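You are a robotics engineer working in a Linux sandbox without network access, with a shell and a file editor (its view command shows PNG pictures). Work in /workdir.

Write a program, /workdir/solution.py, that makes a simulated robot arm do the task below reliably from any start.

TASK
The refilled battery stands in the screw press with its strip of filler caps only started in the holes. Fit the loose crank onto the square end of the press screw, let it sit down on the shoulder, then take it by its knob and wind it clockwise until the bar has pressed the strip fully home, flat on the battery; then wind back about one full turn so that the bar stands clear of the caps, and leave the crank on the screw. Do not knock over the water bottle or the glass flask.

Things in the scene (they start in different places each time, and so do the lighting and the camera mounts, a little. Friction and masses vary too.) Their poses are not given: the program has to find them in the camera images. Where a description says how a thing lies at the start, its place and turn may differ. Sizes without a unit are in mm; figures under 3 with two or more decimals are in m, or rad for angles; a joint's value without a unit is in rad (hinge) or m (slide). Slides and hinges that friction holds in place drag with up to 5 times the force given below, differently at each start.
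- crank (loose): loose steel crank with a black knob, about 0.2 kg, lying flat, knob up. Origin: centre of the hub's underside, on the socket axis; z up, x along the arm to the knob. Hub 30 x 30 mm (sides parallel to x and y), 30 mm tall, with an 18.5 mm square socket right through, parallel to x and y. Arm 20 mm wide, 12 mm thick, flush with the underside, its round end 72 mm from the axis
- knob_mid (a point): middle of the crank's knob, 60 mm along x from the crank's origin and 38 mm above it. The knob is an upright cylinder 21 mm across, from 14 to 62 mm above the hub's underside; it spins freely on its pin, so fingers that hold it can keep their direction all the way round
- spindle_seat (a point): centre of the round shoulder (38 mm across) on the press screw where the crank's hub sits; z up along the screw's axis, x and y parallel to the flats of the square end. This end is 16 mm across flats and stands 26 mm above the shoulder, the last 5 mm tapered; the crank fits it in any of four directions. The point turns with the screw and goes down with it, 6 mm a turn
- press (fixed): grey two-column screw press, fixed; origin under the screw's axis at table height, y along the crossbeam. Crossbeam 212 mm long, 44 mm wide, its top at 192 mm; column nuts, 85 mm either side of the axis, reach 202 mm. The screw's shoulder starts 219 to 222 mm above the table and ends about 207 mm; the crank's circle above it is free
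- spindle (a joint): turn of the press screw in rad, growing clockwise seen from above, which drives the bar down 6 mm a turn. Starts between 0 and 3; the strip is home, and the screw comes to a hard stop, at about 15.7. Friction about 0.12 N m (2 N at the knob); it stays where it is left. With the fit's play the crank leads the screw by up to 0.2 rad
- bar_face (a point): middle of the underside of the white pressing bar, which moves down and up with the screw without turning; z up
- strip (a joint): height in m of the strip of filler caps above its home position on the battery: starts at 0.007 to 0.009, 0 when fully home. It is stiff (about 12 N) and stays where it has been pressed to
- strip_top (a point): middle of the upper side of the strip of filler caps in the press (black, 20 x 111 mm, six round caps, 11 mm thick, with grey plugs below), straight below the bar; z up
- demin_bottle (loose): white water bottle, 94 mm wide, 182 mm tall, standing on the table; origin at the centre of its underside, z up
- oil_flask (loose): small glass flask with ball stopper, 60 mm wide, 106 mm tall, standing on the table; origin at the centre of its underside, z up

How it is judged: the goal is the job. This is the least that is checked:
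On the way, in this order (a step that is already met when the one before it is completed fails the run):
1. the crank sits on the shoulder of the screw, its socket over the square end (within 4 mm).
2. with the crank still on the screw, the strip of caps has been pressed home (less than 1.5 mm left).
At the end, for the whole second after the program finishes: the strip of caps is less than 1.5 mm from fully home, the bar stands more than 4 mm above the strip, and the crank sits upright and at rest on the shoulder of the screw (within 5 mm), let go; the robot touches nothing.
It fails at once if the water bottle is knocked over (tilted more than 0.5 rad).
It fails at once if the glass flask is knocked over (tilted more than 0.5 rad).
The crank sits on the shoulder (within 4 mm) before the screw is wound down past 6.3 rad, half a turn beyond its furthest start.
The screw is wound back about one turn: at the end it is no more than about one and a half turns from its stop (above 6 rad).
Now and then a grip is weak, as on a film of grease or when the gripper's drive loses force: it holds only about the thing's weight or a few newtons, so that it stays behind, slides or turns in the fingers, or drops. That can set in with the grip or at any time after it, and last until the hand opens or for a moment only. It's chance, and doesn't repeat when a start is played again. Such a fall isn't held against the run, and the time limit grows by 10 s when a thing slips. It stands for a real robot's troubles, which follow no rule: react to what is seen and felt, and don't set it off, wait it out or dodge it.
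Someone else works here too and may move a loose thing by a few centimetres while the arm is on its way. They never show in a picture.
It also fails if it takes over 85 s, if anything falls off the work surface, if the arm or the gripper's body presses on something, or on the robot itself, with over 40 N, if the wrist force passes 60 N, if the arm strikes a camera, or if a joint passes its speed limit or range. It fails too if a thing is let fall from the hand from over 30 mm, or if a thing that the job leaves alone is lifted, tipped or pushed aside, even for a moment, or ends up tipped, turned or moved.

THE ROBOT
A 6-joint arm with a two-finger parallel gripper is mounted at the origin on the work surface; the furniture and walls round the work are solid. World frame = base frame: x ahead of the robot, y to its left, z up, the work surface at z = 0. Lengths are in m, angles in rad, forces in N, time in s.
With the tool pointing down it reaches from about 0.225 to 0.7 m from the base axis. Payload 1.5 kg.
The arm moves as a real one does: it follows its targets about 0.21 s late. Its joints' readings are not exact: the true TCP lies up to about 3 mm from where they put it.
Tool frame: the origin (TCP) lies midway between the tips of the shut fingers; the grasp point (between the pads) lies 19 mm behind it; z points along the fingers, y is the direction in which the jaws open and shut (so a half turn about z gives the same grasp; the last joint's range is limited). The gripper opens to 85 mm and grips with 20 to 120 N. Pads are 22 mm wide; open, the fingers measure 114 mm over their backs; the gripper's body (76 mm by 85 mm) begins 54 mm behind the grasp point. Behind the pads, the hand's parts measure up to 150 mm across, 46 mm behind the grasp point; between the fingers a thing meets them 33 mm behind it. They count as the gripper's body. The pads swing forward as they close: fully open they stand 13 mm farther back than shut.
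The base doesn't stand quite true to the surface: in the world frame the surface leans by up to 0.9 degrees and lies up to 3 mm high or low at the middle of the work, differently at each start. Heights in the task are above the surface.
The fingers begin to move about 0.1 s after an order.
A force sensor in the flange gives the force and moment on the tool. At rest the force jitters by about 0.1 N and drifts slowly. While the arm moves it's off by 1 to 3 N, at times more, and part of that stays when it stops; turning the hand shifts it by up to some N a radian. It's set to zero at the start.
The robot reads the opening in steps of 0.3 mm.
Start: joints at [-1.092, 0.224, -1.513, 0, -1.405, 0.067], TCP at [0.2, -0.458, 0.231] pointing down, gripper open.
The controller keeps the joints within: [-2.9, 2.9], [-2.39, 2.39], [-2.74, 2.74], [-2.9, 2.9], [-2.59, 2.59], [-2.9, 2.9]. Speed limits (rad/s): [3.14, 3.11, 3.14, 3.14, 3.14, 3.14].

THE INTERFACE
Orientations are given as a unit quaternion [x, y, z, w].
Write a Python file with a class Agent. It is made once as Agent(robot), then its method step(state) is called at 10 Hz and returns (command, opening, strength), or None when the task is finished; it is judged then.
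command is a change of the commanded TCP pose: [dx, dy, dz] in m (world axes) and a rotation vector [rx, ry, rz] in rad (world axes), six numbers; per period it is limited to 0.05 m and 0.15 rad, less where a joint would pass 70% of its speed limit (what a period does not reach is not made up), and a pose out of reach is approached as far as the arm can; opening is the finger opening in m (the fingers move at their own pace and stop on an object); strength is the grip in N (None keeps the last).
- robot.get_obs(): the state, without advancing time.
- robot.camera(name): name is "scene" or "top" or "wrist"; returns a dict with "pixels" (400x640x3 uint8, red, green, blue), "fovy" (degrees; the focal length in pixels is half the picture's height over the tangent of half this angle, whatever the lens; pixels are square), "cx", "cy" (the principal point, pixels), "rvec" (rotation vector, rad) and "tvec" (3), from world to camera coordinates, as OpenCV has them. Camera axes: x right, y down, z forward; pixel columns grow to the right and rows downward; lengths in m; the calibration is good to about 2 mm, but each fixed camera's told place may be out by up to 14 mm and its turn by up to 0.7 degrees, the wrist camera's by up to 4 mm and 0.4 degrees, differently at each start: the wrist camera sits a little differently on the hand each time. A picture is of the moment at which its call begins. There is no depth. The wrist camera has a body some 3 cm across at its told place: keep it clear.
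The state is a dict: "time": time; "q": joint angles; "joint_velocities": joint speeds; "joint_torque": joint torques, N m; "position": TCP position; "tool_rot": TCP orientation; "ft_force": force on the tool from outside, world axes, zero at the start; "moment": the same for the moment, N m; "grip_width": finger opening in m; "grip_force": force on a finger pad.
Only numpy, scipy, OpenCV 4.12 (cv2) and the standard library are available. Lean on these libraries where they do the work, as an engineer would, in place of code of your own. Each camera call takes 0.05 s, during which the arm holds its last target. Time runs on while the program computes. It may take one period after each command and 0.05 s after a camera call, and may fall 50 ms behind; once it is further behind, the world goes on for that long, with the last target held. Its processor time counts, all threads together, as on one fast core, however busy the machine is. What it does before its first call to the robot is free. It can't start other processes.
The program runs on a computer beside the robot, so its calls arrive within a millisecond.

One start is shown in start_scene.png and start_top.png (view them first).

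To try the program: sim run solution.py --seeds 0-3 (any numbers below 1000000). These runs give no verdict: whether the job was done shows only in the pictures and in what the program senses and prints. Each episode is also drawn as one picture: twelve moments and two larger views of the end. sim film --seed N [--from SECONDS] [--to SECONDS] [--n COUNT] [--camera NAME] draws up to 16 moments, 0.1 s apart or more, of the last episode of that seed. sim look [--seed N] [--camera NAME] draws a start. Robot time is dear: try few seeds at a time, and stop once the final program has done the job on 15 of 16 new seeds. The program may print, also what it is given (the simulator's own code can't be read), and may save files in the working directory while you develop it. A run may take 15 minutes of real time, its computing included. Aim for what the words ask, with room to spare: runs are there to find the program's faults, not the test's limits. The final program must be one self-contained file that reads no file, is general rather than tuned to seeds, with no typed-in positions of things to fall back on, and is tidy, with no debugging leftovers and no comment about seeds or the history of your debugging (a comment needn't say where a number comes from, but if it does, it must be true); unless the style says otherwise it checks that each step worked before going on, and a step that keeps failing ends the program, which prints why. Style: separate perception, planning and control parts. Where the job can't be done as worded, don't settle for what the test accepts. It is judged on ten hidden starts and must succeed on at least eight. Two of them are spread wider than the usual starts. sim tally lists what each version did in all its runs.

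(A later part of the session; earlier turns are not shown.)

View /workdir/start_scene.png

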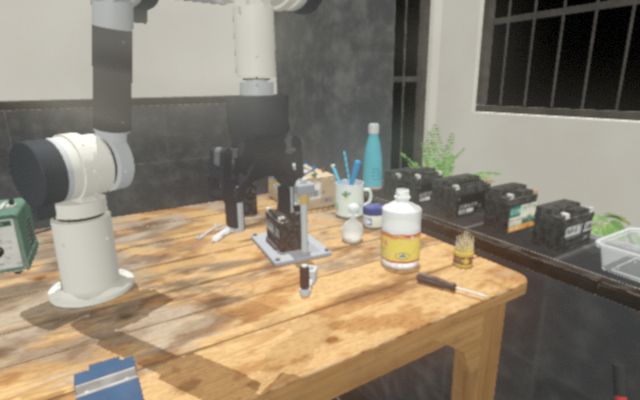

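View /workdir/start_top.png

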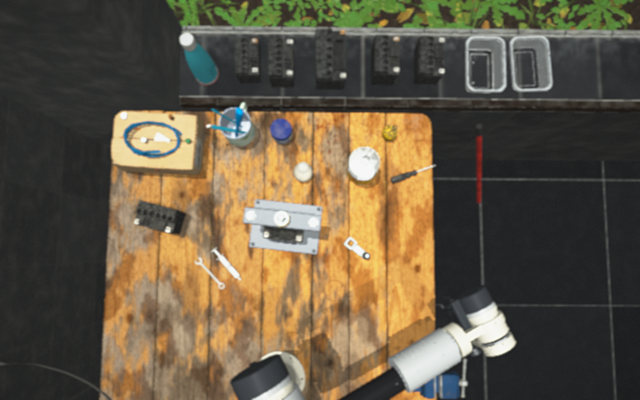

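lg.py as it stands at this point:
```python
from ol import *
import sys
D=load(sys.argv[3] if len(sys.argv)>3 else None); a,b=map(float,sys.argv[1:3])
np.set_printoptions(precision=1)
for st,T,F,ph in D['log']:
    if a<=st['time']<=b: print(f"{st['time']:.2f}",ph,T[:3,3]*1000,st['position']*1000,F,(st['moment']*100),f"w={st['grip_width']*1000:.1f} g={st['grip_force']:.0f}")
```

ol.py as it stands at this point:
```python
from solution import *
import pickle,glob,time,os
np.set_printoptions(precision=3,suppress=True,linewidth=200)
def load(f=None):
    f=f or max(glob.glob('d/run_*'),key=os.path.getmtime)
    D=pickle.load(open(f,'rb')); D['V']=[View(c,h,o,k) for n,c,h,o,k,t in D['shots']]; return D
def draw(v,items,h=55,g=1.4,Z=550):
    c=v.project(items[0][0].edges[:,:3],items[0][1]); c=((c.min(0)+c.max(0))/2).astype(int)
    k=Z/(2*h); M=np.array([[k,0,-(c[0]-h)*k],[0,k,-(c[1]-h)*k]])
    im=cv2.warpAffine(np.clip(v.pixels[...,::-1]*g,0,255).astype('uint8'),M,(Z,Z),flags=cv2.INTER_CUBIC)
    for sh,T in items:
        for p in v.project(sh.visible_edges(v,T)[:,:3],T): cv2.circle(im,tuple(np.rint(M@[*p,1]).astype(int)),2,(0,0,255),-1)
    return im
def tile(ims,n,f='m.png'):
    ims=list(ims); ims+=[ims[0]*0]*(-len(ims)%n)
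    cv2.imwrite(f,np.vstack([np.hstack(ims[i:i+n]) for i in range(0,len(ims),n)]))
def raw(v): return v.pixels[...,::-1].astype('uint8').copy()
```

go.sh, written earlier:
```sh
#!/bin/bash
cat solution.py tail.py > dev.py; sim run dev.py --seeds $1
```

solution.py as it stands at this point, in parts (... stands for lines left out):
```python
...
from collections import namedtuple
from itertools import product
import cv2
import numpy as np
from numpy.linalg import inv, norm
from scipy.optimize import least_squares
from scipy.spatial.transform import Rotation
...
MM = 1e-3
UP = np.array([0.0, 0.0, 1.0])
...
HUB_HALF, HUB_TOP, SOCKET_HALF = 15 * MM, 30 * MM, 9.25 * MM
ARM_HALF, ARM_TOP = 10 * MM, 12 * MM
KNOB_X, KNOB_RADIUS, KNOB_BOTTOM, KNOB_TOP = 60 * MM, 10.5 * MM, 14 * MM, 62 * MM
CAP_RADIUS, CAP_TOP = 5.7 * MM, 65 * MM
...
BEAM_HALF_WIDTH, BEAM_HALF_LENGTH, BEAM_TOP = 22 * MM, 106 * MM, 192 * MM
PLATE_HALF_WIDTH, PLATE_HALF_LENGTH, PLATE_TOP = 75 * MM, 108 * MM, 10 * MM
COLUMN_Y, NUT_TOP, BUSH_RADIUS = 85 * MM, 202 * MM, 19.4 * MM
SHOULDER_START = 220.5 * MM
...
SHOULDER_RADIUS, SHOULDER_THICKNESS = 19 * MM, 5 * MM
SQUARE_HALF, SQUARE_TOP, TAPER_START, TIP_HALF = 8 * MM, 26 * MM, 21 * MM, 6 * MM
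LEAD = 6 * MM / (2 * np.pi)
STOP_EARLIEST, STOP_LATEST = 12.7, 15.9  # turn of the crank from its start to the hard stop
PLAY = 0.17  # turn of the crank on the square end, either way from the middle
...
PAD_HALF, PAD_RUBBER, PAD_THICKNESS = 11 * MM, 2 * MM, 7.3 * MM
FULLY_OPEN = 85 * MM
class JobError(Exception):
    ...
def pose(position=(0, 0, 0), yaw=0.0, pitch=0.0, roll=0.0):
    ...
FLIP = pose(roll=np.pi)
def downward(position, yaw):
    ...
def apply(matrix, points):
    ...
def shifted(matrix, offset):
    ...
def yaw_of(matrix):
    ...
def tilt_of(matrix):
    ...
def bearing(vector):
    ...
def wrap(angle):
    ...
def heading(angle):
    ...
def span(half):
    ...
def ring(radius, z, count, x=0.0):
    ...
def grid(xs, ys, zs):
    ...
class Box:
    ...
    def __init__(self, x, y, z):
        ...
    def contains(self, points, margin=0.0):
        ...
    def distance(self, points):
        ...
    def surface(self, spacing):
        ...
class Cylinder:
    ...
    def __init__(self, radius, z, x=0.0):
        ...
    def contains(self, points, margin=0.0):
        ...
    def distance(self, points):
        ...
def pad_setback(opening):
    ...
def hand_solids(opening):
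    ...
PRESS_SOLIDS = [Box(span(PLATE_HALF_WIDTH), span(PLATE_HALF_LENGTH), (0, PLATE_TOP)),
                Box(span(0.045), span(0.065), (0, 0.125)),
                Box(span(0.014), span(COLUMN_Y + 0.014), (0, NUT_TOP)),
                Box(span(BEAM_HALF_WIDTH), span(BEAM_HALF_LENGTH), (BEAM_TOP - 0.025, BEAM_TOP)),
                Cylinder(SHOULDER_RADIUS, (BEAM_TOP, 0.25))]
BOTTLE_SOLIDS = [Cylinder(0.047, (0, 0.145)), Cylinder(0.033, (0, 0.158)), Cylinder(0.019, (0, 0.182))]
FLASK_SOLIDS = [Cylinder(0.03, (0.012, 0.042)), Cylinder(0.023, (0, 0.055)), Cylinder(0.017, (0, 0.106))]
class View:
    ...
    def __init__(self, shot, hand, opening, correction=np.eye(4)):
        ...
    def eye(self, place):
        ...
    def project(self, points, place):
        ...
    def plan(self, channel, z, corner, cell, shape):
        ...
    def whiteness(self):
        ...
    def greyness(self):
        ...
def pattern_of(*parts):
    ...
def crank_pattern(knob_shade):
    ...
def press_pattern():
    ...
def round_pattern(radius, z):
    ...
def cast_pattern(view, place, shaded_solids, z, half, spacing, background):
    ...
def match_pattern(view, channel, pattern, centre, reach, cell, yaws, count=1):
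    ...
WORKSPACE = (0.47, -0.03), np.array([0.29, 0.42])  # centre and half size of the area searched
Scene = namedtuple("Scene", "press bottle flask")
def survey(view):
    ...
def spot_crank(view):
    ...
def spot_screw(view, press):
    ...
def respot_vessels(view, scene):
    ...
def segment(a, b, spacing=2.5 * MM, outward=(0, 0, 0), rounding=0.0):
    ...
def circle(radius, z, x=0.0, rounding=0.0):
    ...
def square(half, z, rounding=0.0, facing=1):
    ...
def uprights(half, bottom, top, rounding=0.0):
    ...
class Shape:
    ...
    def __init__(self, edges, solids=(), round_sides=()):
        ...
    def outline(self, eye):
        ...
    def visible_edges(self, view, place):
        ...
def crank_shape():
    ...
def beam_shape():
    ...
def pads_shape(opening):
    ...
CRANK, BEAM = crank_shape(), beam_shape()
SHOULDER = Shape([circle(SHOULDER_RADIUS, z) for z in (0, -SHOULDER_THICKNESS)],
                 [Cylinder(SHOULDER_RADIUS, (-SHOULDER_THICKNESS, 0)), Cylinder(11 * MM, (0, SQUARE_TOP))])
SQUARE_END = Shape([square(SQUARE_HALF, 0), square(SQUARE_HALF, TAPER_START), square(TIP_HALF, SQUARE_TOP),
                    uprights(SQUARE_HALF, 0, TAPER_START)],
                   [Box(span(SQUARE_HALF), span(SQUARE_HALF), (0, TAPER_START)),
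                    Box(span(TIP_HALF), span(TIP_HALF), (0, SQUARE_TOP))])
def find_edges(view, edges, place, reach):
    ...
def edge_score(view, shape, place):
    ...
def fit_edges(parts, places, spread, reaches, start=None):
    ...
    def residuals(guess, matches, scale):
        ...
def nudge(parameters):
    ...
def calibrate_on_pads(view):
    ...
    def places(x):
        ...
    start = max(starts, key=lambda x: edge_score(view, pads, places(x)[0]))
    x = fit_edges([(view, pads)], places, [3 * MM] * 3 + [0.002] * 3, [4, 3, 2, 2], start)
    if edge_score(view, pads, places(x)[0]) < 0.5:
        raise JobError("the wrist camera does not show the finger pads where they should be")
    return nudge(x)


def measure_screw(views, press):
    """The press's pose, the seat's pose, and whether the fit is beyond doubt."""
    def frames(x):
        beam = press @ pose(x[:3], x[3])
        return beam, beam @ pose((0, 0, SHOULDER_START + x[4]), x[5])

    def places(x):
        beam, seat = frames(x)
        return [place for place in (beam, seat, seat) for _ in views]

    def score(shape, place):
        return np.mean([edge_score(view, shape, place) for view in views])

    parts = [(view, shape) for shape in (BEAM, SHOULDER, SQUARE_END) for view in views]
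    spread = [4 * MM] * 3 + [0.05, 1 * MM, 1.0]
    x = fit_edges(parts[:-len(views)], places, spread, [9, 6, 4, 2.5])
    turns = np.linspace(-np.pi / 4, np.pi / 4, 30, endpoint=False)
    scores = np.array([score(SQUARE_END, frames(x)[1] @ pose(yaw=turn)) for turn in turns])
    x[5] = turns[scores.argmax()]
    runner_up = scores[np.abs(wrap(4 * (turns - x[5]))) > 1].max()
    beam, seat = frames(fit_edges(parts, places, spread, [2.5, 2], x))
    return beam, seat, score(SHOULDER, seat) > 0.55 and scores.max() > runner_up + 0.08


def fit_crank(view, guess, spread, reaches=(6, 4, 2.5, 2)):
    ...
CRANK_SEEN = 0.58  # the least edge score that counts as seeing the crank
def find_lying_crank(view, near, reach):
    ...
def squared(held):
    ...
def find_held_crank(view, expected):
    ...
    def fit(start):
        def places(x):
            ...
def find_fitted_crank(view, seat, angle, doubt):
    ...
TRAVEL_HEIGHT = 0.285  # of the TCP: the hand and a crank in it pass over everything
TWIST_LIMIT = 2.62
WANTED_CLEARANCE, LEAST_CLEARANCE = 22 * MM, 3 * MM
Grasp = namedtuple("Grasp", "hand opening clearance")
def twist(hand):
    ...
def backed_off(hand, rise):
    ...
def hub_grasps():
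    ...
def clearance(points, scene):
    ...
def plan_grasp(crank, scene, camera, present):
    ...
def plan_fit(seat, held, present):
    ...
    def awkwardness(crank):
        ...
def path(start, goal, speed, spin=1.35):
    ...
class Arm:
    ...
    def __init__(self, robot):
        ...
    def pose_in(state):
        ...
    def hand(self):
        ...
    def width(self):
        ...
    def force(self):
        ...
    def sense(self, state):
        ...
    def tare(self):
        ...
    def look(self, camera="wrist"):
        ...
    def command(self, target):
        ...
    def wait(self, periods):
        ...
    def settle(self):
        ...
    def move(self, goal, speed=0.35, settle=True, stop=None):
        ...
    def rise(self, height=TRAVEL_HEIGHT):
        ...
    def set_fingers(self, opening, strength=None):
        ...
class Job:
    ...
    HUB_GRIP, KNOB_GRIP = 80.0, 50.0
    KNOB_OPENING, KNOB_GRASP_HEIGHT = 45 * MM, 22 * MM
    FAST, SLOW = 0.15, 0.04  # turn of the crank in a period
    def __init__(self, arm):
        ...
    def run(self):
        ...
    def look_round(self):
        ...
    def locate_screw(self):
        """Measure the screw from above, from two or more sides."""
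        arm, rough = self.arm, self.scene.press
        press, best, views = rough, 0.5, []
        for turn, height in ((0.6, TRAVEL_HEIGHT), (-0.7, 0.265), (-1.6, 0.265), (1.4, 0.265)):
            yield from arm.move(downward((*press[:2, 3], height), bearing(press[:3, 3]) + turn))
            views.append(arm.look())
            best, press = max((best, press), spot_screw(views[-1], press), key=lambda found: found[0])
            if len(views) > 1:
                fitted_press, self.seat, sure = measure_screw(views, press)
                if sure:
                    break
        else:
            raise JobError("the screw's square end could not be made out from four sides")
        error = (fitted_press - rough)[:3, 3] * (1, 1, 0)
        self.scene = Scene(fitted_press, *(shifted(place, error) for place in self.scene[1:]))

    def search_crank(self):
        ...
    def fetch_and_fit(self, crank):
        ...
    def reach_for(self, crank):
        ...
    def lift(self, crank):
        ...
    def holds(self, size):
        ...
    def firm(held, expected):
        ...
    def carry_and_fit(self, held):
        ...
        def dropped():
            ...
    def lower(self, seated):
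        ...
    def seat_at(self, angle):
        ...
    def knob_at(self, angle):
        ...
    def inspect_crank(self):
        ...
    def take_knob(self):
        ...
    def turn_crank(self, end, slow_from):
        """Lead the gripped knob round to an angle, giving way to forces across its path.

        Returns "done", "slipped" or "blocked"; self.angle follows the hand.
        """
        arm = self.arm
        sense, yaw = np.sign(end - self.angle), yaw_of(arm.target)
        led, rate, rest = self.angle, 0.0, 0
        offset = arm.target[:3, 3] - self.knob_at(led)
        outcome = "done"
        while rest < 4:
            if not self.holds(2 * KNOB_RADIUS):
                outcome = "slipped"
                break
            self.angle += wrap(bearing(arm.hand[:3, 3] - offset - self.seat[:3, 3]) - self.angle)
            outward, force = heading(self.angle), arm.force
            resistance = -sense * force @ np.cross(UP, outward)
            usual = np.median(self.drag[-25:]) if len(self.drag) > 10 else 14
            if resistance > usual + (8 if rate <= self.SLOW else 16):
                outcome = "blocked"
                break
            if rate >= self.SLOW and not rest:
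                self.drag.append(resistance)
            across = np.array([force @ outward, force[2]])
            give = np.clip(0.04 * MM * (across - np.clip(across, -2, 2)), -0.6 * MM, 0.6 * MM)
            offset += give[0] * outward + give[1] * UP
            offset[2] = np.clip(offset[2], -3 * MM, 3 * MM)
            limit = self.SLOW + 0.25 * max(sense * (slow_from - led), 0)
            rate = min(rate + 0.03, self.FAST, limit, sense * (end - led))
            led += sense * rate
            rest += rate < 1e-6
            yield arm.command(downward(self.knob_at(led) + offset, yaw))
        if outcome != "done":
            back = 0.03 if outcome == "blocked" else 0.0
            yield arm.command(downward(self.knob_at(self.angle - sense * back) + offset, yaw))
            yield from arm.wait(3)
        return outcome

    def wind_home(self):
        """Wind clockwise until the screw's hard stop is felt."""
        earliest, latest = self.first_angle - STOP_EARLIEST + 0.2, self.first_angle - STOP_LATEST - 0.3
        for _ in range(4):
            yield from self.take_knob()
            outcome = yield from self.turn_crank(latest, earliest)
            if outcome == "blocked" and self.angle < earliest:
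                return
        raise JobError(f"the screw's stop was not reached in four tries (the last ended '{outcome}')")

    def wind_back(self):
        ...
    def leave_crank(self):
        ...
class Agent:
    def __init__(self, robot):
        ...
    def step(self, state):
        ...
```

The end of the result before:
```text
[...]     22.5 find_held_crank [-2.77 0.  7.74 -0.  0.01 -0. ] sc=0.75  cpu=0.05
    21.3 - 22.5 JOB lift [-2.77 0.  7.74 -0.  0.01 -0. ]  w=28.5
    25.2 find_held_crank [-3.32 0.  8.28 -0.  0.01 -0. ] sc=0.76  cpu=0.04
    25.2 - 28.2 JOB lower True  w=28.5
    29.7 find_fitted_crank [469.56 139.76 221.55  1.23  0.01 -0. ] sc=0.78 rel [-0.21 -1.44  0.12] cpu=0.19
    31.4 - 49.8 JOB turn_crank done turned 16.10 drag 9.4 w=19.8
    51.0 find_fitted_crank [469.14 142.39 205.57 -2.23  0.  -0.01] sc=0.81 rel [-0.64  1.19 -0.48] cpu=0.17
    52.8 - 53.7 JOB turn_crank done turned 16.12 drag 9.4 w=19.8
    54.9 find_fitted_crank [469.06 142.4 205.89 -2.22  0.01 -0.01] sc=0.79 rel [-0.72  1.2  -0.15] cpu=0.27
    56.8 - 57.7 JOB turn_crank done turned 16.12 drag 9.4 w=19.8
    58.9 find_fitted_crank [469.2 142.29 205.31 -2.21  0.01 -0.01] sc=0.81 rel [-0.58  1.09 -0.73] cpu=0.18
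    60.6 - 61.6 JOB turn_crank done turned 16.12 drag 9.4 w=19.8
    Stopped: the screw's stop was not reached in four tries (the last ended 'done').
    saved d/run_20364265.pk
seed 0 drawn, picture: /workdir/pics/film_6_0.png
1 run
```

```bash
cd /workdir; python3 lg.py 11.9 14; python3 lg.py 26 28.3; python3 lg.py 30.8 50 | awk 'NR%3==0'
```

View /workdir/pics/film_6_0.png

```text
11.91 lift [ 434.9 -183.8   25.4] [ 432.9 -183.3   21.9] [ 1.   0.2 -3. ] [-18.2 -14.4   1.1] w=28.8 g=79
12.01 lift [ 434.9 -183.8   25.4] [ 434.  -183.7   24.1] [ 0.4 -0.3 -4. ] [-20.3 -12.9   1.5] w=28.8 g=79
12.11  [ 434.9 -183.9   36.2] [ 434.3 -183.8   24.9] [ 0.3  0.1 -3.6] [-20.1 -12.1   1.5] w=28.8 g=79
12.26  [ 434.8 -184.1   57.9] [ 434.6 -183.8   25.5] [ 0.1  0.7 -3.2] [-16.2 -13.3   1.2] w=29.5 g=22
12.36  [ 434.6 -184.5   90.3] [ 434.3 -183.7   29.3] [ 0.3  0.7 -2.6] [-18.8 -11.9   2.1] w=29.5 g=9
12.46  [ 434.4 -184.8  122.8] [ 434.4 -183.7   41.2] [-0.5  0.7 -1.4] [-17.5 -13.8   1.1] w=18.0 g=0
12.56  [ 434.2 -185.2  155.2] [ 434.8 -183.7   62.5] [-0.1  1.6 -1.8] [-15.3 -13.1   1.7] w=2.1 g=0
12.66  [ 434.  -185.6  187.7] [ 435.7 -183.8   90.9] [ 0.6 -0.5 -0.9] [-17.6 -16.2   0.7] w=0.0 g=0
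12.76  [ 433.9 -185.9  220.1] [ 436.3 -183.9  122.1] [-0.   0.5 -0.6] [-15.6 -15.6   2.6] w=0.0 g=0
12.86  [ 433.7 -186.3  252.6] [ 436.6 -183.9  154.1] [-0.3 -0.2 -1.2] [-18.4 -14.1   1.8] w=0.0 g=0
12.96  [ 433.6 -186.5  274.2] [ 436.6 -183.9  186.5] [ 0.5 -0.1  0.1] [-17.1 -14.2   1.5] w=0.0 g=0
13.06  [ 433.5 -186.6  285. ] [ 436.4 -184.3  218.8] [0.6 0.6 0.1] [-15.8 -15.6   2.1] w=0.0 g=0
13.16  [ 433.5 -186.6  285. ] [ 436.5 -184.6  247.9] [0.7 0.5 0.5] [-13.8 -14.2   2.9] w=0.0 g=0
13.26  [ 433.5 -186.6  285. ] [ 436.2 -184.8  269. ] [-0.1  0.3 -0.2] [-17.7 -12.3   1.3] w=0.0 g=0
13.36  [ 433.5 -186.6  285. ] [ 435.7 -184.8  280.1] [0.4 0.3 0.2] [-16.6 -14.6   0.8] w=13.2 g=0
13.46  [ 433.5 -186.6  285. ] [ 434.6 -185.   283.3] [-0.4  1.  -0.4] [-15.  -12.    1.2] w=28.5 g=0
13.56  [ 433.5 -186.6  285. ] [ 433.8 -185.8  284.5] [-0.1  0.7 -0.7] [-15.  -14.4   1.3] w=43.4 g=0
13.66  [ 433.5 -186.6  285. ] [ 433.6 -186.2  285.1] [ 0.4 -0.1 -0.9] [-17.5 -13.5   1.6] w=45.1 g=0
13.76 search_crank [ 427.  -194.2  285. ] [ 433.6 -186.5  285.4] [ 0.6  0.2 -1.1] [-17.9 -15.7   2.6] w=45.1 g=0
13.86 search_crank [ 414.  -209.2  285. ] [ 433.5 -186.8  285.5] [ 0.4  0.6 -0.7] [-15.6 -16.2   2.3] w=45.1 g=0
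13.96 search_crank [ 394.6 -231.8  285. ] [ 432.1 -189.8  286.1] [-0.9  1.4  0.1] [-11.4 -14.8   1.9] w=45.1 g=0
26.08 lower [470.5 144.4 256.1] [471.2 144.3 259.6] [-0.   0.1  0.1] [-30.7  19.7  10.3] w=28.5 g=79
26.18 lower [470.5 144.4 254.8] [471.  144.3 258.9] [-0.  -0.2 -0.3] [-32.9  20.   10.6] w=28.5 g=79
26.28 lower [470.5 144.4 253.5] [470.8 144.2 257.7] [-0.2  0.1 -1. ] [-32.1  21.    9.7] w=28.5 g=79
26.38 lower [470.5 144.4 252.2] [470.7 144.1 256.6] [-0.5 -0.8 -1.1] [-32.8  21.6  10.4] w=28.5 g=79
26.48 lower [470.5 144.4 250.9] [470.6 144.1 255.5] [-0.3 -0.5 -0.6] [-33.4  22.9  11.1] w=28.5 g=79
26.58 lower [470.5 144.4 249.6] [470.6 144.1 254.3] [-0.5 -0.5 -0.8] [-33.2  21.8  10.4] w=28.5 g=79
26.68 lower [470.5 144.4 248.3] [470.6 144.1 253.2] [-0.5 -0.1 -0.8] [-32.3  21.7  10. ] w=28.5 g=79
26.78 lower [470.5 144.4 247. ] [470.6 144.1 251.6] [ 0.1 -0.9 -0.9] [-33.6  19.4   9.9] w=28.5 g=79
26.88 lower [470.5 144.4 245.7] [470.6 144.1 250.1] [-0.5 -0.6 -0.8] [-34.4  22.2  10.2] w=28.5 g=79
26.98 lower [470.5 144.4 244.4] [470.6 144.1 248.8] [-0.4 -0.4 -0.8] [-31.7  20.5  10.8] w=28.5 g=79
27.08 lower [470.5 144.4 241.9] [470.6 144.1 247.6] [ 0.3 -0.2 -1. ] [-32.3  19.    9.8] w=28.5 g=79
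27.18 lower [470.5 144.4 239.4] [470.6 144.1 246.3] [ 0.3  0.1 -0.6] [-30.8  19.4  10.3] w=28.5 g=79
27.28 lower [470.5 144.4 236.9] [470.6 144.1 244.6] [ 0.8  0.2 -1.2] [-31.4  18.4   9.1] w=28.5 g=79
27.38 lower [470.5 144.4 234.4] [470.6 144.1 242.4] [ 0.4 -0.1 -1. ] [-31.5  18.3   9.9] w=28.5 g=79
27.48 lower [470.5 144.4 233.1] [470.6 144.1 239.9] [-0.1  0.2 -0.1] [-30.5  21.3   9.7] w=28.5 g=79
27.58 lower [470.5 144.4 231.8] [470.6 144.1 237.5] [-0.1  0.4 -0.4] [-30.   21.4   9.7] w=28.5 g=79
27.68 lower [470.5 144.4 230.5] [470.5 144.1 235.4] [-0.4 -0.  -1.5] [-31.4  22.4   9.8] w=28.5 g=79
27.78 lower [470.5 144.4 229.2] [470.6 144.1 233.8] [-0.5  0.  -0.6] [-33.2  22.5  10.7] w=28.5 g=79
27.88 lower [470.5 144.4 227.9] [470.6 144.1 232.5] [-0.5  0.3 -0.8] [-30.1  22.3   9.6] w=28.5 g=79
27.98 lower [470.5 144.4 226.6] [470.6 144.1 231.1] [-0.8 -0.3 -0.7] [-32.2  23.   10.9] w=28.5 g=79
28.08 lower [470.5 144.4 230.3] [470.6 144.2 230.3] [-1.6  0.8  9.8] [-29.4  63.8   8.6] w=28.5 g=81
28.18  [470.5 144.4 230.3] [470.8 144.2 230.2] [-3.2 -0.2 16.3] [-56.7  96.5   9.3] w=28.5 g=82
28.28  [470.5 144.4 230.3] [470.8 144.2 230.2] [-3.5 -0.1 16.5] [-57.7  99.7   8.6] w=28.5 g=82
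31.04  [489.9 197.7 243.4] [490.1 197.6 244.4] [0. 0. 0.] [-31.   19.8   9.6] w=45.1 g=0
31.34  [489.9 197.7 243.4] [490.  197.6 244.2] [-0.2 -0.3  1.9] [-41.4  23.8  10.5] w=19.8 g=49
31.64 turn_crank [499.7 193.2 243.5] [490.  197.7 243.7] [0.4 2.2 7.5] [-16.6  16.    9.8] w=19.8 g=49
31.94 turn_crank [518.3 176.5 244.4] [498.9 195.2 242.9] [-2.1  0.1 12.1] [-86.9  90.7   9.2] w=19.8 g=50
32.24 turn_crank [528.8 151.9 244.9] [516.3 180.3 243.1] [-0.9  3.8  8.5] [ 3.3 69.2  9.9] w=19.8 g=50
32.54 turn_crank [527.8 125.2 245. ] [528.  156.7 243.1] [3.7 4.1 4.9] [ 34.7 -27.6   9. ] w=19.8 g=49
32.84 turn_crank [515.3 101.6 244.5] [527.7 127.2 243. ] [ 8.4  1.2 -4.5] [ -19.8 -162.    10.3] w=19.8 g=49
33.14 turn_crank [493.9  85.7 243.6] [514.7 102.4 242.3] [ 6.6  0.2 -5.5] [ -55.1 -104.4    9. ] w=19.8 g=49
33.44 turn_crank [467.6  81.  242.7] [492.9  86.8 242.4] [ 3.1  1.3 -8.2] [-38.8 -46.8  10. ] w=19.8 g=49
33.74 turn_crank [441.8  88.9 241.4] [468.1  81.6 242.9] [ 3.4 12.  -9.7] [163.3 -36.    8.1] w=19.8 g=49
34.04 turn_crank [422.  107.4 240.4] [443.2  88.  242.4] [ 5.4  2.8 -4.8] [  5.5 -56.2  10.3] w=19.8 g=49
34.34 turn_crank [411.6 132.  239.9] [422.8 105.1 241.7] [-1.7 -5.8  1. ] [-135.1   64.    10.4] w=19.8 g=50
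34.64 turn_crank [412.6 158.6 239.6] [411.3 129.7 241.1] [-1.5 -2.6  1. ] [-84.4  39.2  10.5] w=19.8 g=50
34.94 turn_crank [425.3 182.1 239.1] [412.3 156.9 240.2] [-9.9  0.1  2. ] [-36.6 201.9  10. ] w=19.8 g=50
35.24 turn_crank [446.7 197.8 238.7] [425.2 181.5 239.7] [-5.3  1.2  1.6] [-10.8 121.8  10.1] w=19.8 g=50
35.54 turn_crank [473.  202.3 238.3] [446.8 197.2 239.5] [-3.2 -0.9 -0.1] [-45.9  73.4  10.9] w=19.8 g=50
35.84 turn_crank [498.8 194.2 237.9] [471.6 202.3 238.6] [-3.6 -6.   0.1] [-176.5   76.6    9.9] w=19.8 g=50
36.14 turn_crank [518.6 176.1 237.4] [497.1 195.8 238.2] [-4.7 -0.5  0.8] [-69.1 102.4  10.1] w=19.8 g=50
36.44 turn_crank [528.7 151.3 237. ] [518.4 177.3 238.1] [-1.   4.2  0. ] [29.4 34.9 10.4] w=19.8 g=50
36.74 turn_crank [527.2 124.6 236.5] [529.  151.7 237.8] [ 0.2  3.7 -3.7] [25.4  5.5  9.2] w=19.8 g=50
37.04 turn_crank [514.3 101.3 236.1] [527.2 124.6 236.6] [ 5.7  1.2 -1.4] [ -1.6 -78.2   9.3] w=19.8 g=50
37.34 turn_crank [492.4  85.9 235.6] [513.8 101.3 236.1] [ 4.6  1.  -2.7] [-25.7 -59.4   9.5] w=19.8 g=50
37.64 turn_crank [466.   81.7 234.9] [492.   86.4 235.9] [ 2.7  0.6 -5. ] [-36.3 -43.7   9.7] w=19.8 g=50
37.94 turn_crank [440.3  90.  234. ] [466.7  81.8 235.3] [ 3.7 10.5 -6.3] [139.9 -42.1   8.7] w=19.8 g=49
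38.24 turn_crank [420.8 108.6 233.2] [441.8  88.8 234.9] [ 5.   2.  -3.7] [  6.8 -61.3   9.8] w=19.8 g=50
38.54 turn_crank [410.8 133.5 232.7] [421.5 106.7 234.3] [-0.5 -4.2  0.7] [-104.6   31.7    9.8] w=19.8 g=50
38.84 turn_crank [412.5 160.1 232.4] [410.8 131.9 233.9] [-1.3 -3.1  0.7] [-83.9  32.   10.5] w=19.8 g=50
39.14 turn_crank [425.7 183.4 232.2] [412.7 159.1 233.3] [-8.2 -0.   7.1] [-43.2 151.8  10.2] w=19.8 g=51
39.44 turn_crank [447.5 198.7 232.2] [426.2 182.9 233.1] [-3.2 -1.6  4.3] [-65.9  63.8  10. ] w=19.8 g=50
39.74 turn_crank [472.6 202.7 231.9] [447.7 197.8 232.9] [-1.1 -4.8  2.7] [-129.8   31.9    9.4] w=19.8 g=50
40.04 turn_crank [485.6 199.8 231.8] [470.4 202.5 232.1] [-3.  -8.4  3.9] [-221.2   63.4   10.4] w=19.8 g=50
40.34 turn_crank [492.3 196.8 232. ] [483.9 200.8 232. ] [-3.9 -5.5  4.2] [-156.    94.4   11.5] w=19.8 g=50
40.64 turn_crank [498.7 193.4 232.1] [491.2 198.5 232. ] [-3.8 -1.8  3.2] [-90.6  94.8   9.2] w=19.8 g=50
40.94 turn_crank [504.8 189.5 231.9] [498.6 194.7 232.3] [-2.8  2.5  0.2] [ 1.7 58.5 10.4] w=19.8 g=50
41.24 turn_crank [510.4 185.1 231.8] [505.2 190.3 232.5] [ 0.9  5.5 -1.5] [64.4  7.2 10.7] w=19.8 g=50
41.54 turn_crank [515.6 180.2 231.7] [510.8 185.7 232.4] [ 0.9  6.  -1.5] [68.  -4.7  8.9] w=19.8 g=50
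41.84 turn_crank [520.2 174.6 231.6] [515.8 180.4 232.2] [ 1.2  4.9 -2.2] [ 59.9 -18.1  10.7] w=19.8 g=50
42.14 turn_crank [523.9 168.5 231.4] [520.1 174.6 232. ] [ 1.9  4.7 -3. ] [ 50.1 -22.8   9.5] w=19.8 g=50
42.44 turn_crank [526.9 162.  231.3] [523.7 168.4 231.8] [ 1.1  3.8 -1.8] [35.1 -9.3  9. ] w=19.8 g=50
42.74 turn_crank [528.9 155.1 231.1] [526.5 161.9 231.6] [ 0.6  3.2 -2.6] [22.8  6.8  9.6] w=19.8 g=50
43.04 turn_crank [530.  147.9 230.8] [528.5 155.1 231.5] [-2.6  2.9 -3.9] [11.2 55.1  9.8] w=19.8 g=50
43.34 turn_crank [529.8 140.7 230.3] [529.8 148.3 231.4] [-8.7  2.7 -6.4] [  5.1 160.7   8.7] w=19.8 g=50
43.64 turn_crank [528.7 133.5 230.1] [530.2 141.  230.6] [-4.3  3.   2.4] [ 21.  108.7  10.2] w=19.8 g=50
43.94 turn_crank [527.2 126.5 230. ] [529.3 133.2 230.6] [ 0.5  2.7 -0.2] [15.8 21.7  9.8] w=19.8 g=50
44.24 turn_crank [525.  119.6 229.9] [527.7 126.  230.6] [ 2.1  2.5 -0.9] [  9.5 -10.2   8.8] w=19.8 g=50
44.54 turn_crank [521.9 113.1 229.8] [525.3 119.2 230.5] [ 2.9  2.4 -1.3] [  2.1 -28.5   9.5] w=19.8 g=50
44.84 turn_crank [518.1 107.  229.7] [522.1 112.7 230.4] [ 2.8  2.1 -2. ] [ -6.8 -33.9   8.7] w=19.8 g=50
45.14 turn_crank [513.5 101.4 229.5] [518.3 106.7 230.2] [ 2.8  1.6 -2. ] [ -1.2 -38.8   9.9] w=19.8 g=50
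45.44 turn_crank [508.4  96.4 229.4] [513.7 101.2 230.1] [ 3.   2.5 -2.7] [ 10.4 -37.7   9.7] w=19.8 g=50
45.74 turn_crank [502.7  92.1 229.2] [508.5  96.2 229.9] [ 3.   4.  -2.3] [ 29.3 -35.5   8.8] w=19.8 g=50
46.04 turn_crank [496.4  88.4 229. ] [502.9  91.9 229.8] [ 3.6  4.6 -2.9] [ 49.  -38.3   9.3] w=19.8 g=50
46.34 turn_crank [489.8  85.7 228.8] [496.8  88.4 229.6] [ 3.5  5.6 -3.3] [ 62.6 -47.1   8.7] w=19.8 g=50
46.64 turn_crank [482.8  83.7 228.5] [490.5  85.6 229.5] [ 5.1  5.3 -2.5] [ 59.7 -65.1  10.5] w=19.8 g=50
46.94 turn_crank [475.7  82.7 228.3] [483.8  83.6 229.4] [ 6.  5. -3.] [ 47.9 -85.7   9.2] w=19.8 g=50
47.24 turn_crank [468.4  82.7 228.1] [477.1  82.3 229.2] [ 6.5  7.3 -3.4] [ 90.5 -95.5  10.4] w=19.8 g=50
47.54 turn_crank [461.2  84.1 227.8] [470.5  81.6 228.9] [ 7.9 11.3 -4.6] [ 168.5 -117.    10.3] w=19.8 g=50
47.84 turn_crank [454.2  86.2 227.5] [463.5  82.1 228.8] [ 9.2  5.8 -2.6] [  59.2 -140.1    9.7] w=19.8 g=50
48.14 turn_crank [447.4  88.6 227.4] [456.5  83.4 228.7] [ 8.6  1.  -2.2] [ -22.5 -148.    10.5] w=19.8 g=50
48.44 turn_crank [440.9  91.7 227.2] [450.   85.3 228.7] [10.5  0.1 -2.2] [ -42.6 -161.8    9. ] w=19.8 g=50
48.74 turn_crank [434.8  95.6 227.1] [443.6  88.  228.6] [10.8 -0.9 -2. ] [ -64.8 -168.7    8.2] w=19.8 g=50
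49.04 turn_crank [429.2 100.2 227. ] [437.6  91.3 228.5] [10.7 -3.  -1.5] [ -93.2 -169.5    9.2] w=19.8 g=50
49.34 turn_crank [425.  104.5 226.9] [432.1  95.3 228.4] [10.4 -4.5 -1.1] [-126.2 -167.1    8.2] w=19.8 g=50
49.64 turn_crank [425.  104.5 226.9] [428.1  98.8 228.4] [10.1 -6.  -2.2] [-145.9 -164.5    9.4] w=19.8 g=50
49.94  [425.  104.5 226.9] [427.7  99.2 228.4] [10.2 -6.3 -1.6] [-148.7 -162.7    9.8] w=19.8 g=50
```

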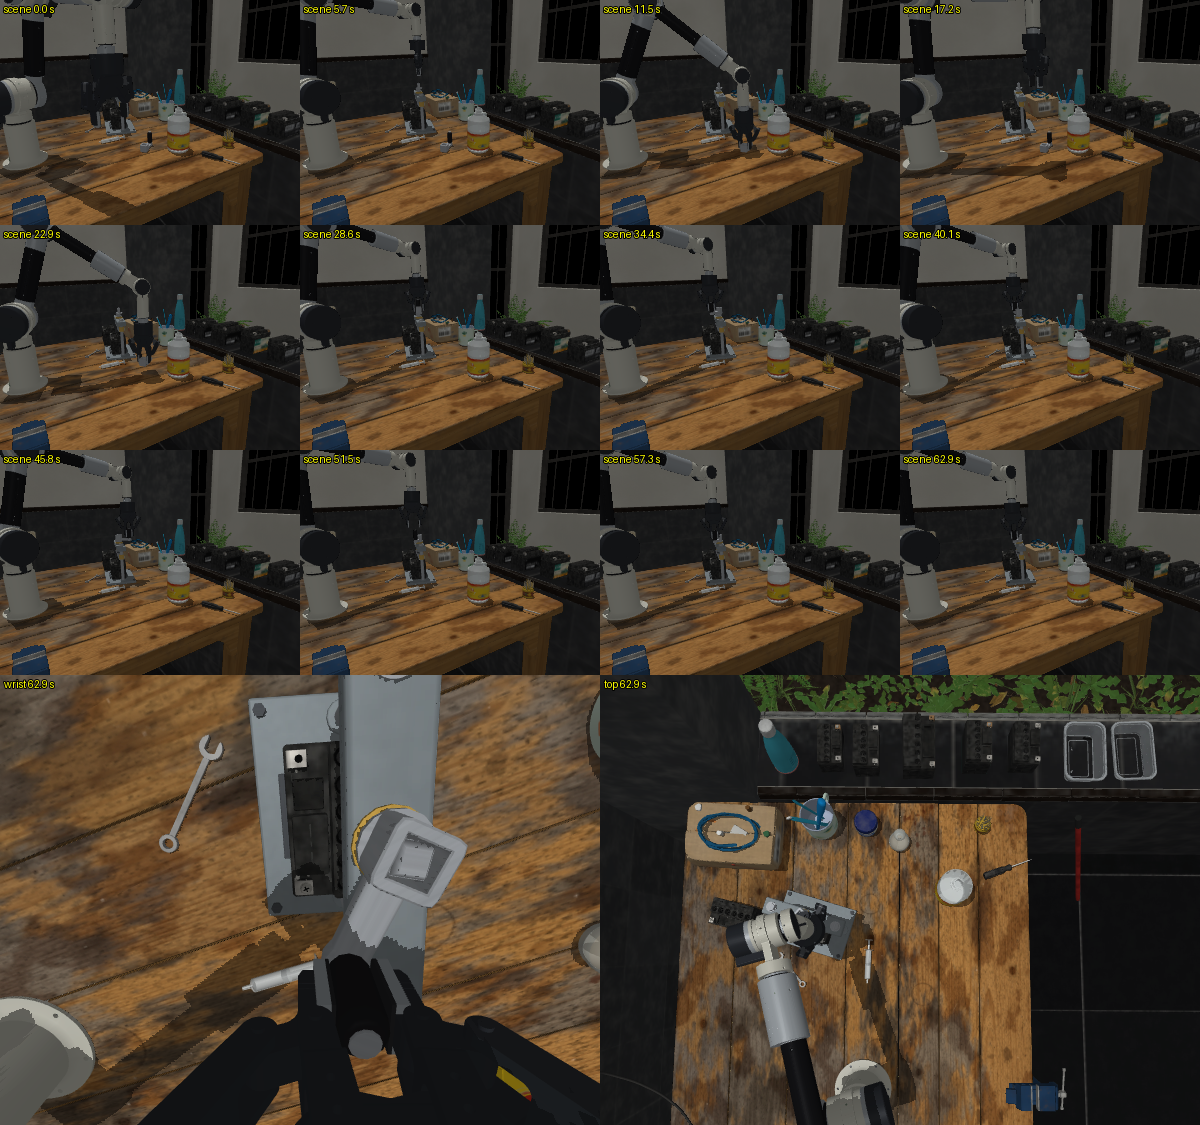

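```bash
cd /workdir; python3 - <<'E'
s=open('solution.py').read()
def rep(a,b,n=1):
    global s
    assert s.count(a)>=1,a
    s=s.replace(a,b)
rep("if rate >= self.SLOW and not rest:","if rate > 2 * self.SLOW:")
rep("np.median(self.drag[-25:]) if len(self.drag) > 10 else 14","np.median(self.drag) if len(self.drag) > 10 else 10")
rep("usual + (8 if rate <= self.SLOW else 16)","usual + 20")
rep("STOP_LATEST - 0.3","STOP_LATEST - 1.5")
open('solution.py','w').write(s)
E
cat > wf.py <<'E'
from ol import *
import sys
for f in sys.argv[1:] or [None]:
    D=load(f); ms=[r for n,i,r in D['calls'] if n=='measure_screw'][-1]; c=ms[1][:3,3]
    s0=(yaw_of(ms[0])-yaw_of(ms[1]))%(np.pi/2); print(f,'s0 mod',round(s0,2),'by height',round((.222-(c[2]-ms[0][2,3]))/LEAD,2))
    L=[l for l in D['log'] if l[3]=='turn_crank']
    a=np.unwrap([bearing(l[0]['position']-c) for l in L]); out=[]
    k=np.argmin(a)
    for i,(l,x) in enumerate(zip(L,a)):
        o=heading(x)
        if i<=k+4 and a[0]-x>11 and (i%3==0 or i>k-8): out.append(f"{a[0]-x:.2f}:{l[2]@np.cross(UP,o):.0f}")
    F=np.array([[l[2]@heading(x),l[2][2]] for l,x in zip(L,a)])
    print(' '.join(out),'| radial,z min/max',F.min(0).round(),F.max(0).round())
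E
./go.sh 0-1; python3 wf.py $(ls -t d/run_* | head -2)
```

```text
seed 0: ran (50.12 s, 0.72 s of it while the program computed)
  peaks (forces smoothed over 0.04 s; joint_speed as a share of its limit): {'wrist_N': 27.05, 'joint_speed': 0.4}
  printed:
    0.0 calibrate_on_pads [ 2.23 2.11 -1.75 -0.  -0.  -0. ] sc=0.90  cpu=0.12
    0.0 spot_crank [ 440.  -182.5   0.   0.65  0.   0. ]   cpu=0.17
    3.1 spot_screw (0.887, [470.  141.   0.  -0.31  0.   0. ])   cpu=0.03
    4.9 spot_screw (0.897, [470.  141.   0.  -0.31  0.   0. ])   cpu=0.04
    4.9 measure_screw ([469.77 141.19 -0.89 -0.29  0.   0. ], [469.77 141.19 221.42 -0.34  0.   0. ], True) sc=0.89 sq 0.80 med 0.36 cpu=0.16
    4.9 plan_grasp ([ 443.17 -180.06  8.   -2.49  0.   -0. ], 0.044, 0.039)   cpu=0.00
    7.6 find_lying_crank [ 431.79 -187.17  -5.2   0.67  0.   0.01] sc=0.88  cpu=0.08
    7.6 respot_vessels ([469.77 141.19 -0.89 -0.29  0.   0. ], [ 552.77 -249.81  0.   0.   0.   0. ], [ 710.77 -104.81  0.   0.   0.   0. ])   cpu=0.02
    7.6 plan_grasp ([ 434.96 -184.73  2.8  -2.47  -0.   -0.01], 0.044, 0.020)   cpu=0.00
    9.1 find_lying_crank [ 431.94 -186.02  -2.36  0.67  -0.01  0. ] sc=0.79  cpu=0.08
    9.1 plan_grasp ([ 435.03 -183.64  5.69  -2.47  0.01  -0. ], 0.044, 0.021)   cpu=0.00
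    12.1 find_held_crank [2.81 0.  8.86 3.14 0.01 0. ] sc=0.80  cpu=0.05
    10.9 - 12.1 JOB lift [2.81 0.  8.86 3.14 0.01 0. ]  w=28.8
    15.4 find_held_crank [3.64 0.  7.67 3.14 0.01 0. ] sc=0.78  cpu=0.05
    15.4 - 18.4 JOB lower True  w=28.8
    19.9 find_fitted_crank [469.55 141.84 220.22  2.81 -0.  -0. ] sc=0.80 rel [-0.22  0.64 -1.2 ] cpu=0.20
    21.7 - 41.7 JOB turn_crank blocked turned 16.65 drag 3.0 w=19.8
    41.7 - 46.9 JOB turn_crank done turned 10.06 drag 3.3 w=19.8
    48.1 find_fitted_crank [468.82 141.04 209.75 -1.02  0.01 -0.01] sc=0.81 rel [-0.95 -0.16 -2.07] cpu=0.18
    saved d/run_20509176.pk
seed 1: ran (49.5 s, 0.7 s of it while the program computed)
  peaks (forces smoothed over 0.04 s; joint_speed as a share of its limit): {'wrist_N': 27.87, 'joint_speed': 0.4}
  printed:
    0.0 calibrate_on_pads [-2.09 1.46 -1.78 -0.  -0.  -0. ] sc=0.88  cpu=0.12
    0.0 spot_crank [ 390.  -215.   0.   1.44  0.   0. ]   cpu=0.16
    3.0 spot_screw (0.715, [570.  95.   0.   0.25  0.   0. ])   cpu=0.04
    4.9 spot_screw (0.769, [572.  92.   0.   0.25  0.   0. ])   cpu=0.04
    4.9 measure_screw ([570.1  92.52 -6.39  0.28  0.   0. ], [570.1  92.52 214.73  0.19  0.   0. ], True) sc=0.85 sq 0.67 med 0.48 cpu=0.18
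    4.9 plan_grasp ([ 390.52 -211.03  8.   -1.7   0.   -0. ], 0.044, 0.142)   cpu=0.00
    7.1 find_lying_crank [ 398.41 -237.11  -5.38  1.5  -0.   0.01] sc=0.94  cpu=0.09
    7.1 respot_vessels ([570.1  92.52 -6.39  0.28  0.   0. ], [ 646.1 -277.48  0.   0.   0.   0. ], [ 606.1 -179.48  0.   0.   0.   0. ])   cpu=0.03
    7.1 plan_grasp ([ 398.75 -233.12  2.62  -1.64  0.   -0.01], 0.044, 0.123)   cpu=0.00
    8.9 find_lying_crank [ 397.86 -235.88  -3.44  1.5  -0.02  0.01] sc=0.86  cpu=0.09
    8.9 plan_grasp ([ 398.25 -232.03  4.62  -1.64  0.02  -0.01], 0.044, 0.124)   cpu=0.00
    11.9 find_held_crank [ 2.79 0.  8.94 3.14 0.01 -0. ] sc=0.83  cpu=0.05
    10.7 - 11.9 JOB lift [ 2.79 0.  8.94 3.14 0.01 -0. ]  w=28.8
    14.7 find_held_crank [3.04 0.  8.57 3.14 0.01 0. ] sc=0.82  cpu=0.05
    14.7 - 17.7 JOB lower True  w=28.8
    19.2 find_fitted_crank [570.68 92.98 213.4  1.76 -0.05  0.03] sc=0.77 rel [ 0.58  0.46 -1.33] cpu=0.18
    20.9 - 41.0 JOB turn_crank blocked turned 16.60 drag 3.2 w=19.8
    41.0 - 46.2 JOB turn_crank done turned 9.99 drag 3.0 w=19.8
    47.4 find_fitted_crank [570.7  92.51 205.77 -2.01  0.01 -0.02] sc=0.83 rel [ 0.61 -0.01  0.57] cpu=0.18
    saved d/run_20509580.pk
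seed 0 drawn, picture: /workdir/pics/film_8_0.png
seed 1 drawn, picture: /workdir/pics/film_8_1.png
2 run
d/run_20509580.pk s0 mod 0.09 by height 0.92
11.07:3 11.54:3 12.01:4 12.37:3 12.54:3 12.65:3 12.77:3 12.88:3 13.00:3 13.12:3 13.26:3 13.39:3 13.52:3 13.64:3 13.76:3 13.88:3 14.01:3 14.13:3 14.24:2 14.36:3 14.47:3 14.59:4 14.72:4 14.84:5 14.95:6 15.07:6 15.18:7 15.30:7 15.42:8 15.53:9 15.65:9 15.76:9 15.88:11 15.98:11 16.10:11 16.21:11 16.32:12 16.44:12 16.51:15 16.54:14 16.58:15 16.61:16 16.64:18 16.66:22 16.68:26 16.69:27 16.68:12 16.63:7 16.60:4 16.59:5 | radial,z min/max [-16.  -6.] [13. 12.]
d/run_20509176.pk s0 mod 0.05 by height -0.33
11.06:3 11.50:2 11.96:4 12.32:3 12.51:3 12.66:3 12.78:2 12.91:3 13.03:3 13.15:3 13.27:3 13.39:3 13.50:3 13.62:2 13.74:2 13.87:3 14.01:2 14.13:3 14.25:3 14.37:3 14.49:3 14.62:4 14.74:4 14.86:5 14.97:6 15.09:6 15.21:6 15.31:7 15.43:8 15.55:8 15.66:9 15.78:10 15.89:11 16.01:11 16.12:11 16.23:12 16.35:12 16.46:14 16.50:14 16.53:14 16.57:15 16.60:15 16.64:16 16.67:20 16.69:25 16.70:27 16.69:15 16.67:8 16.64:6 16.63:5 | radial,z min/max [-18. -10.] [12. 15.]
```

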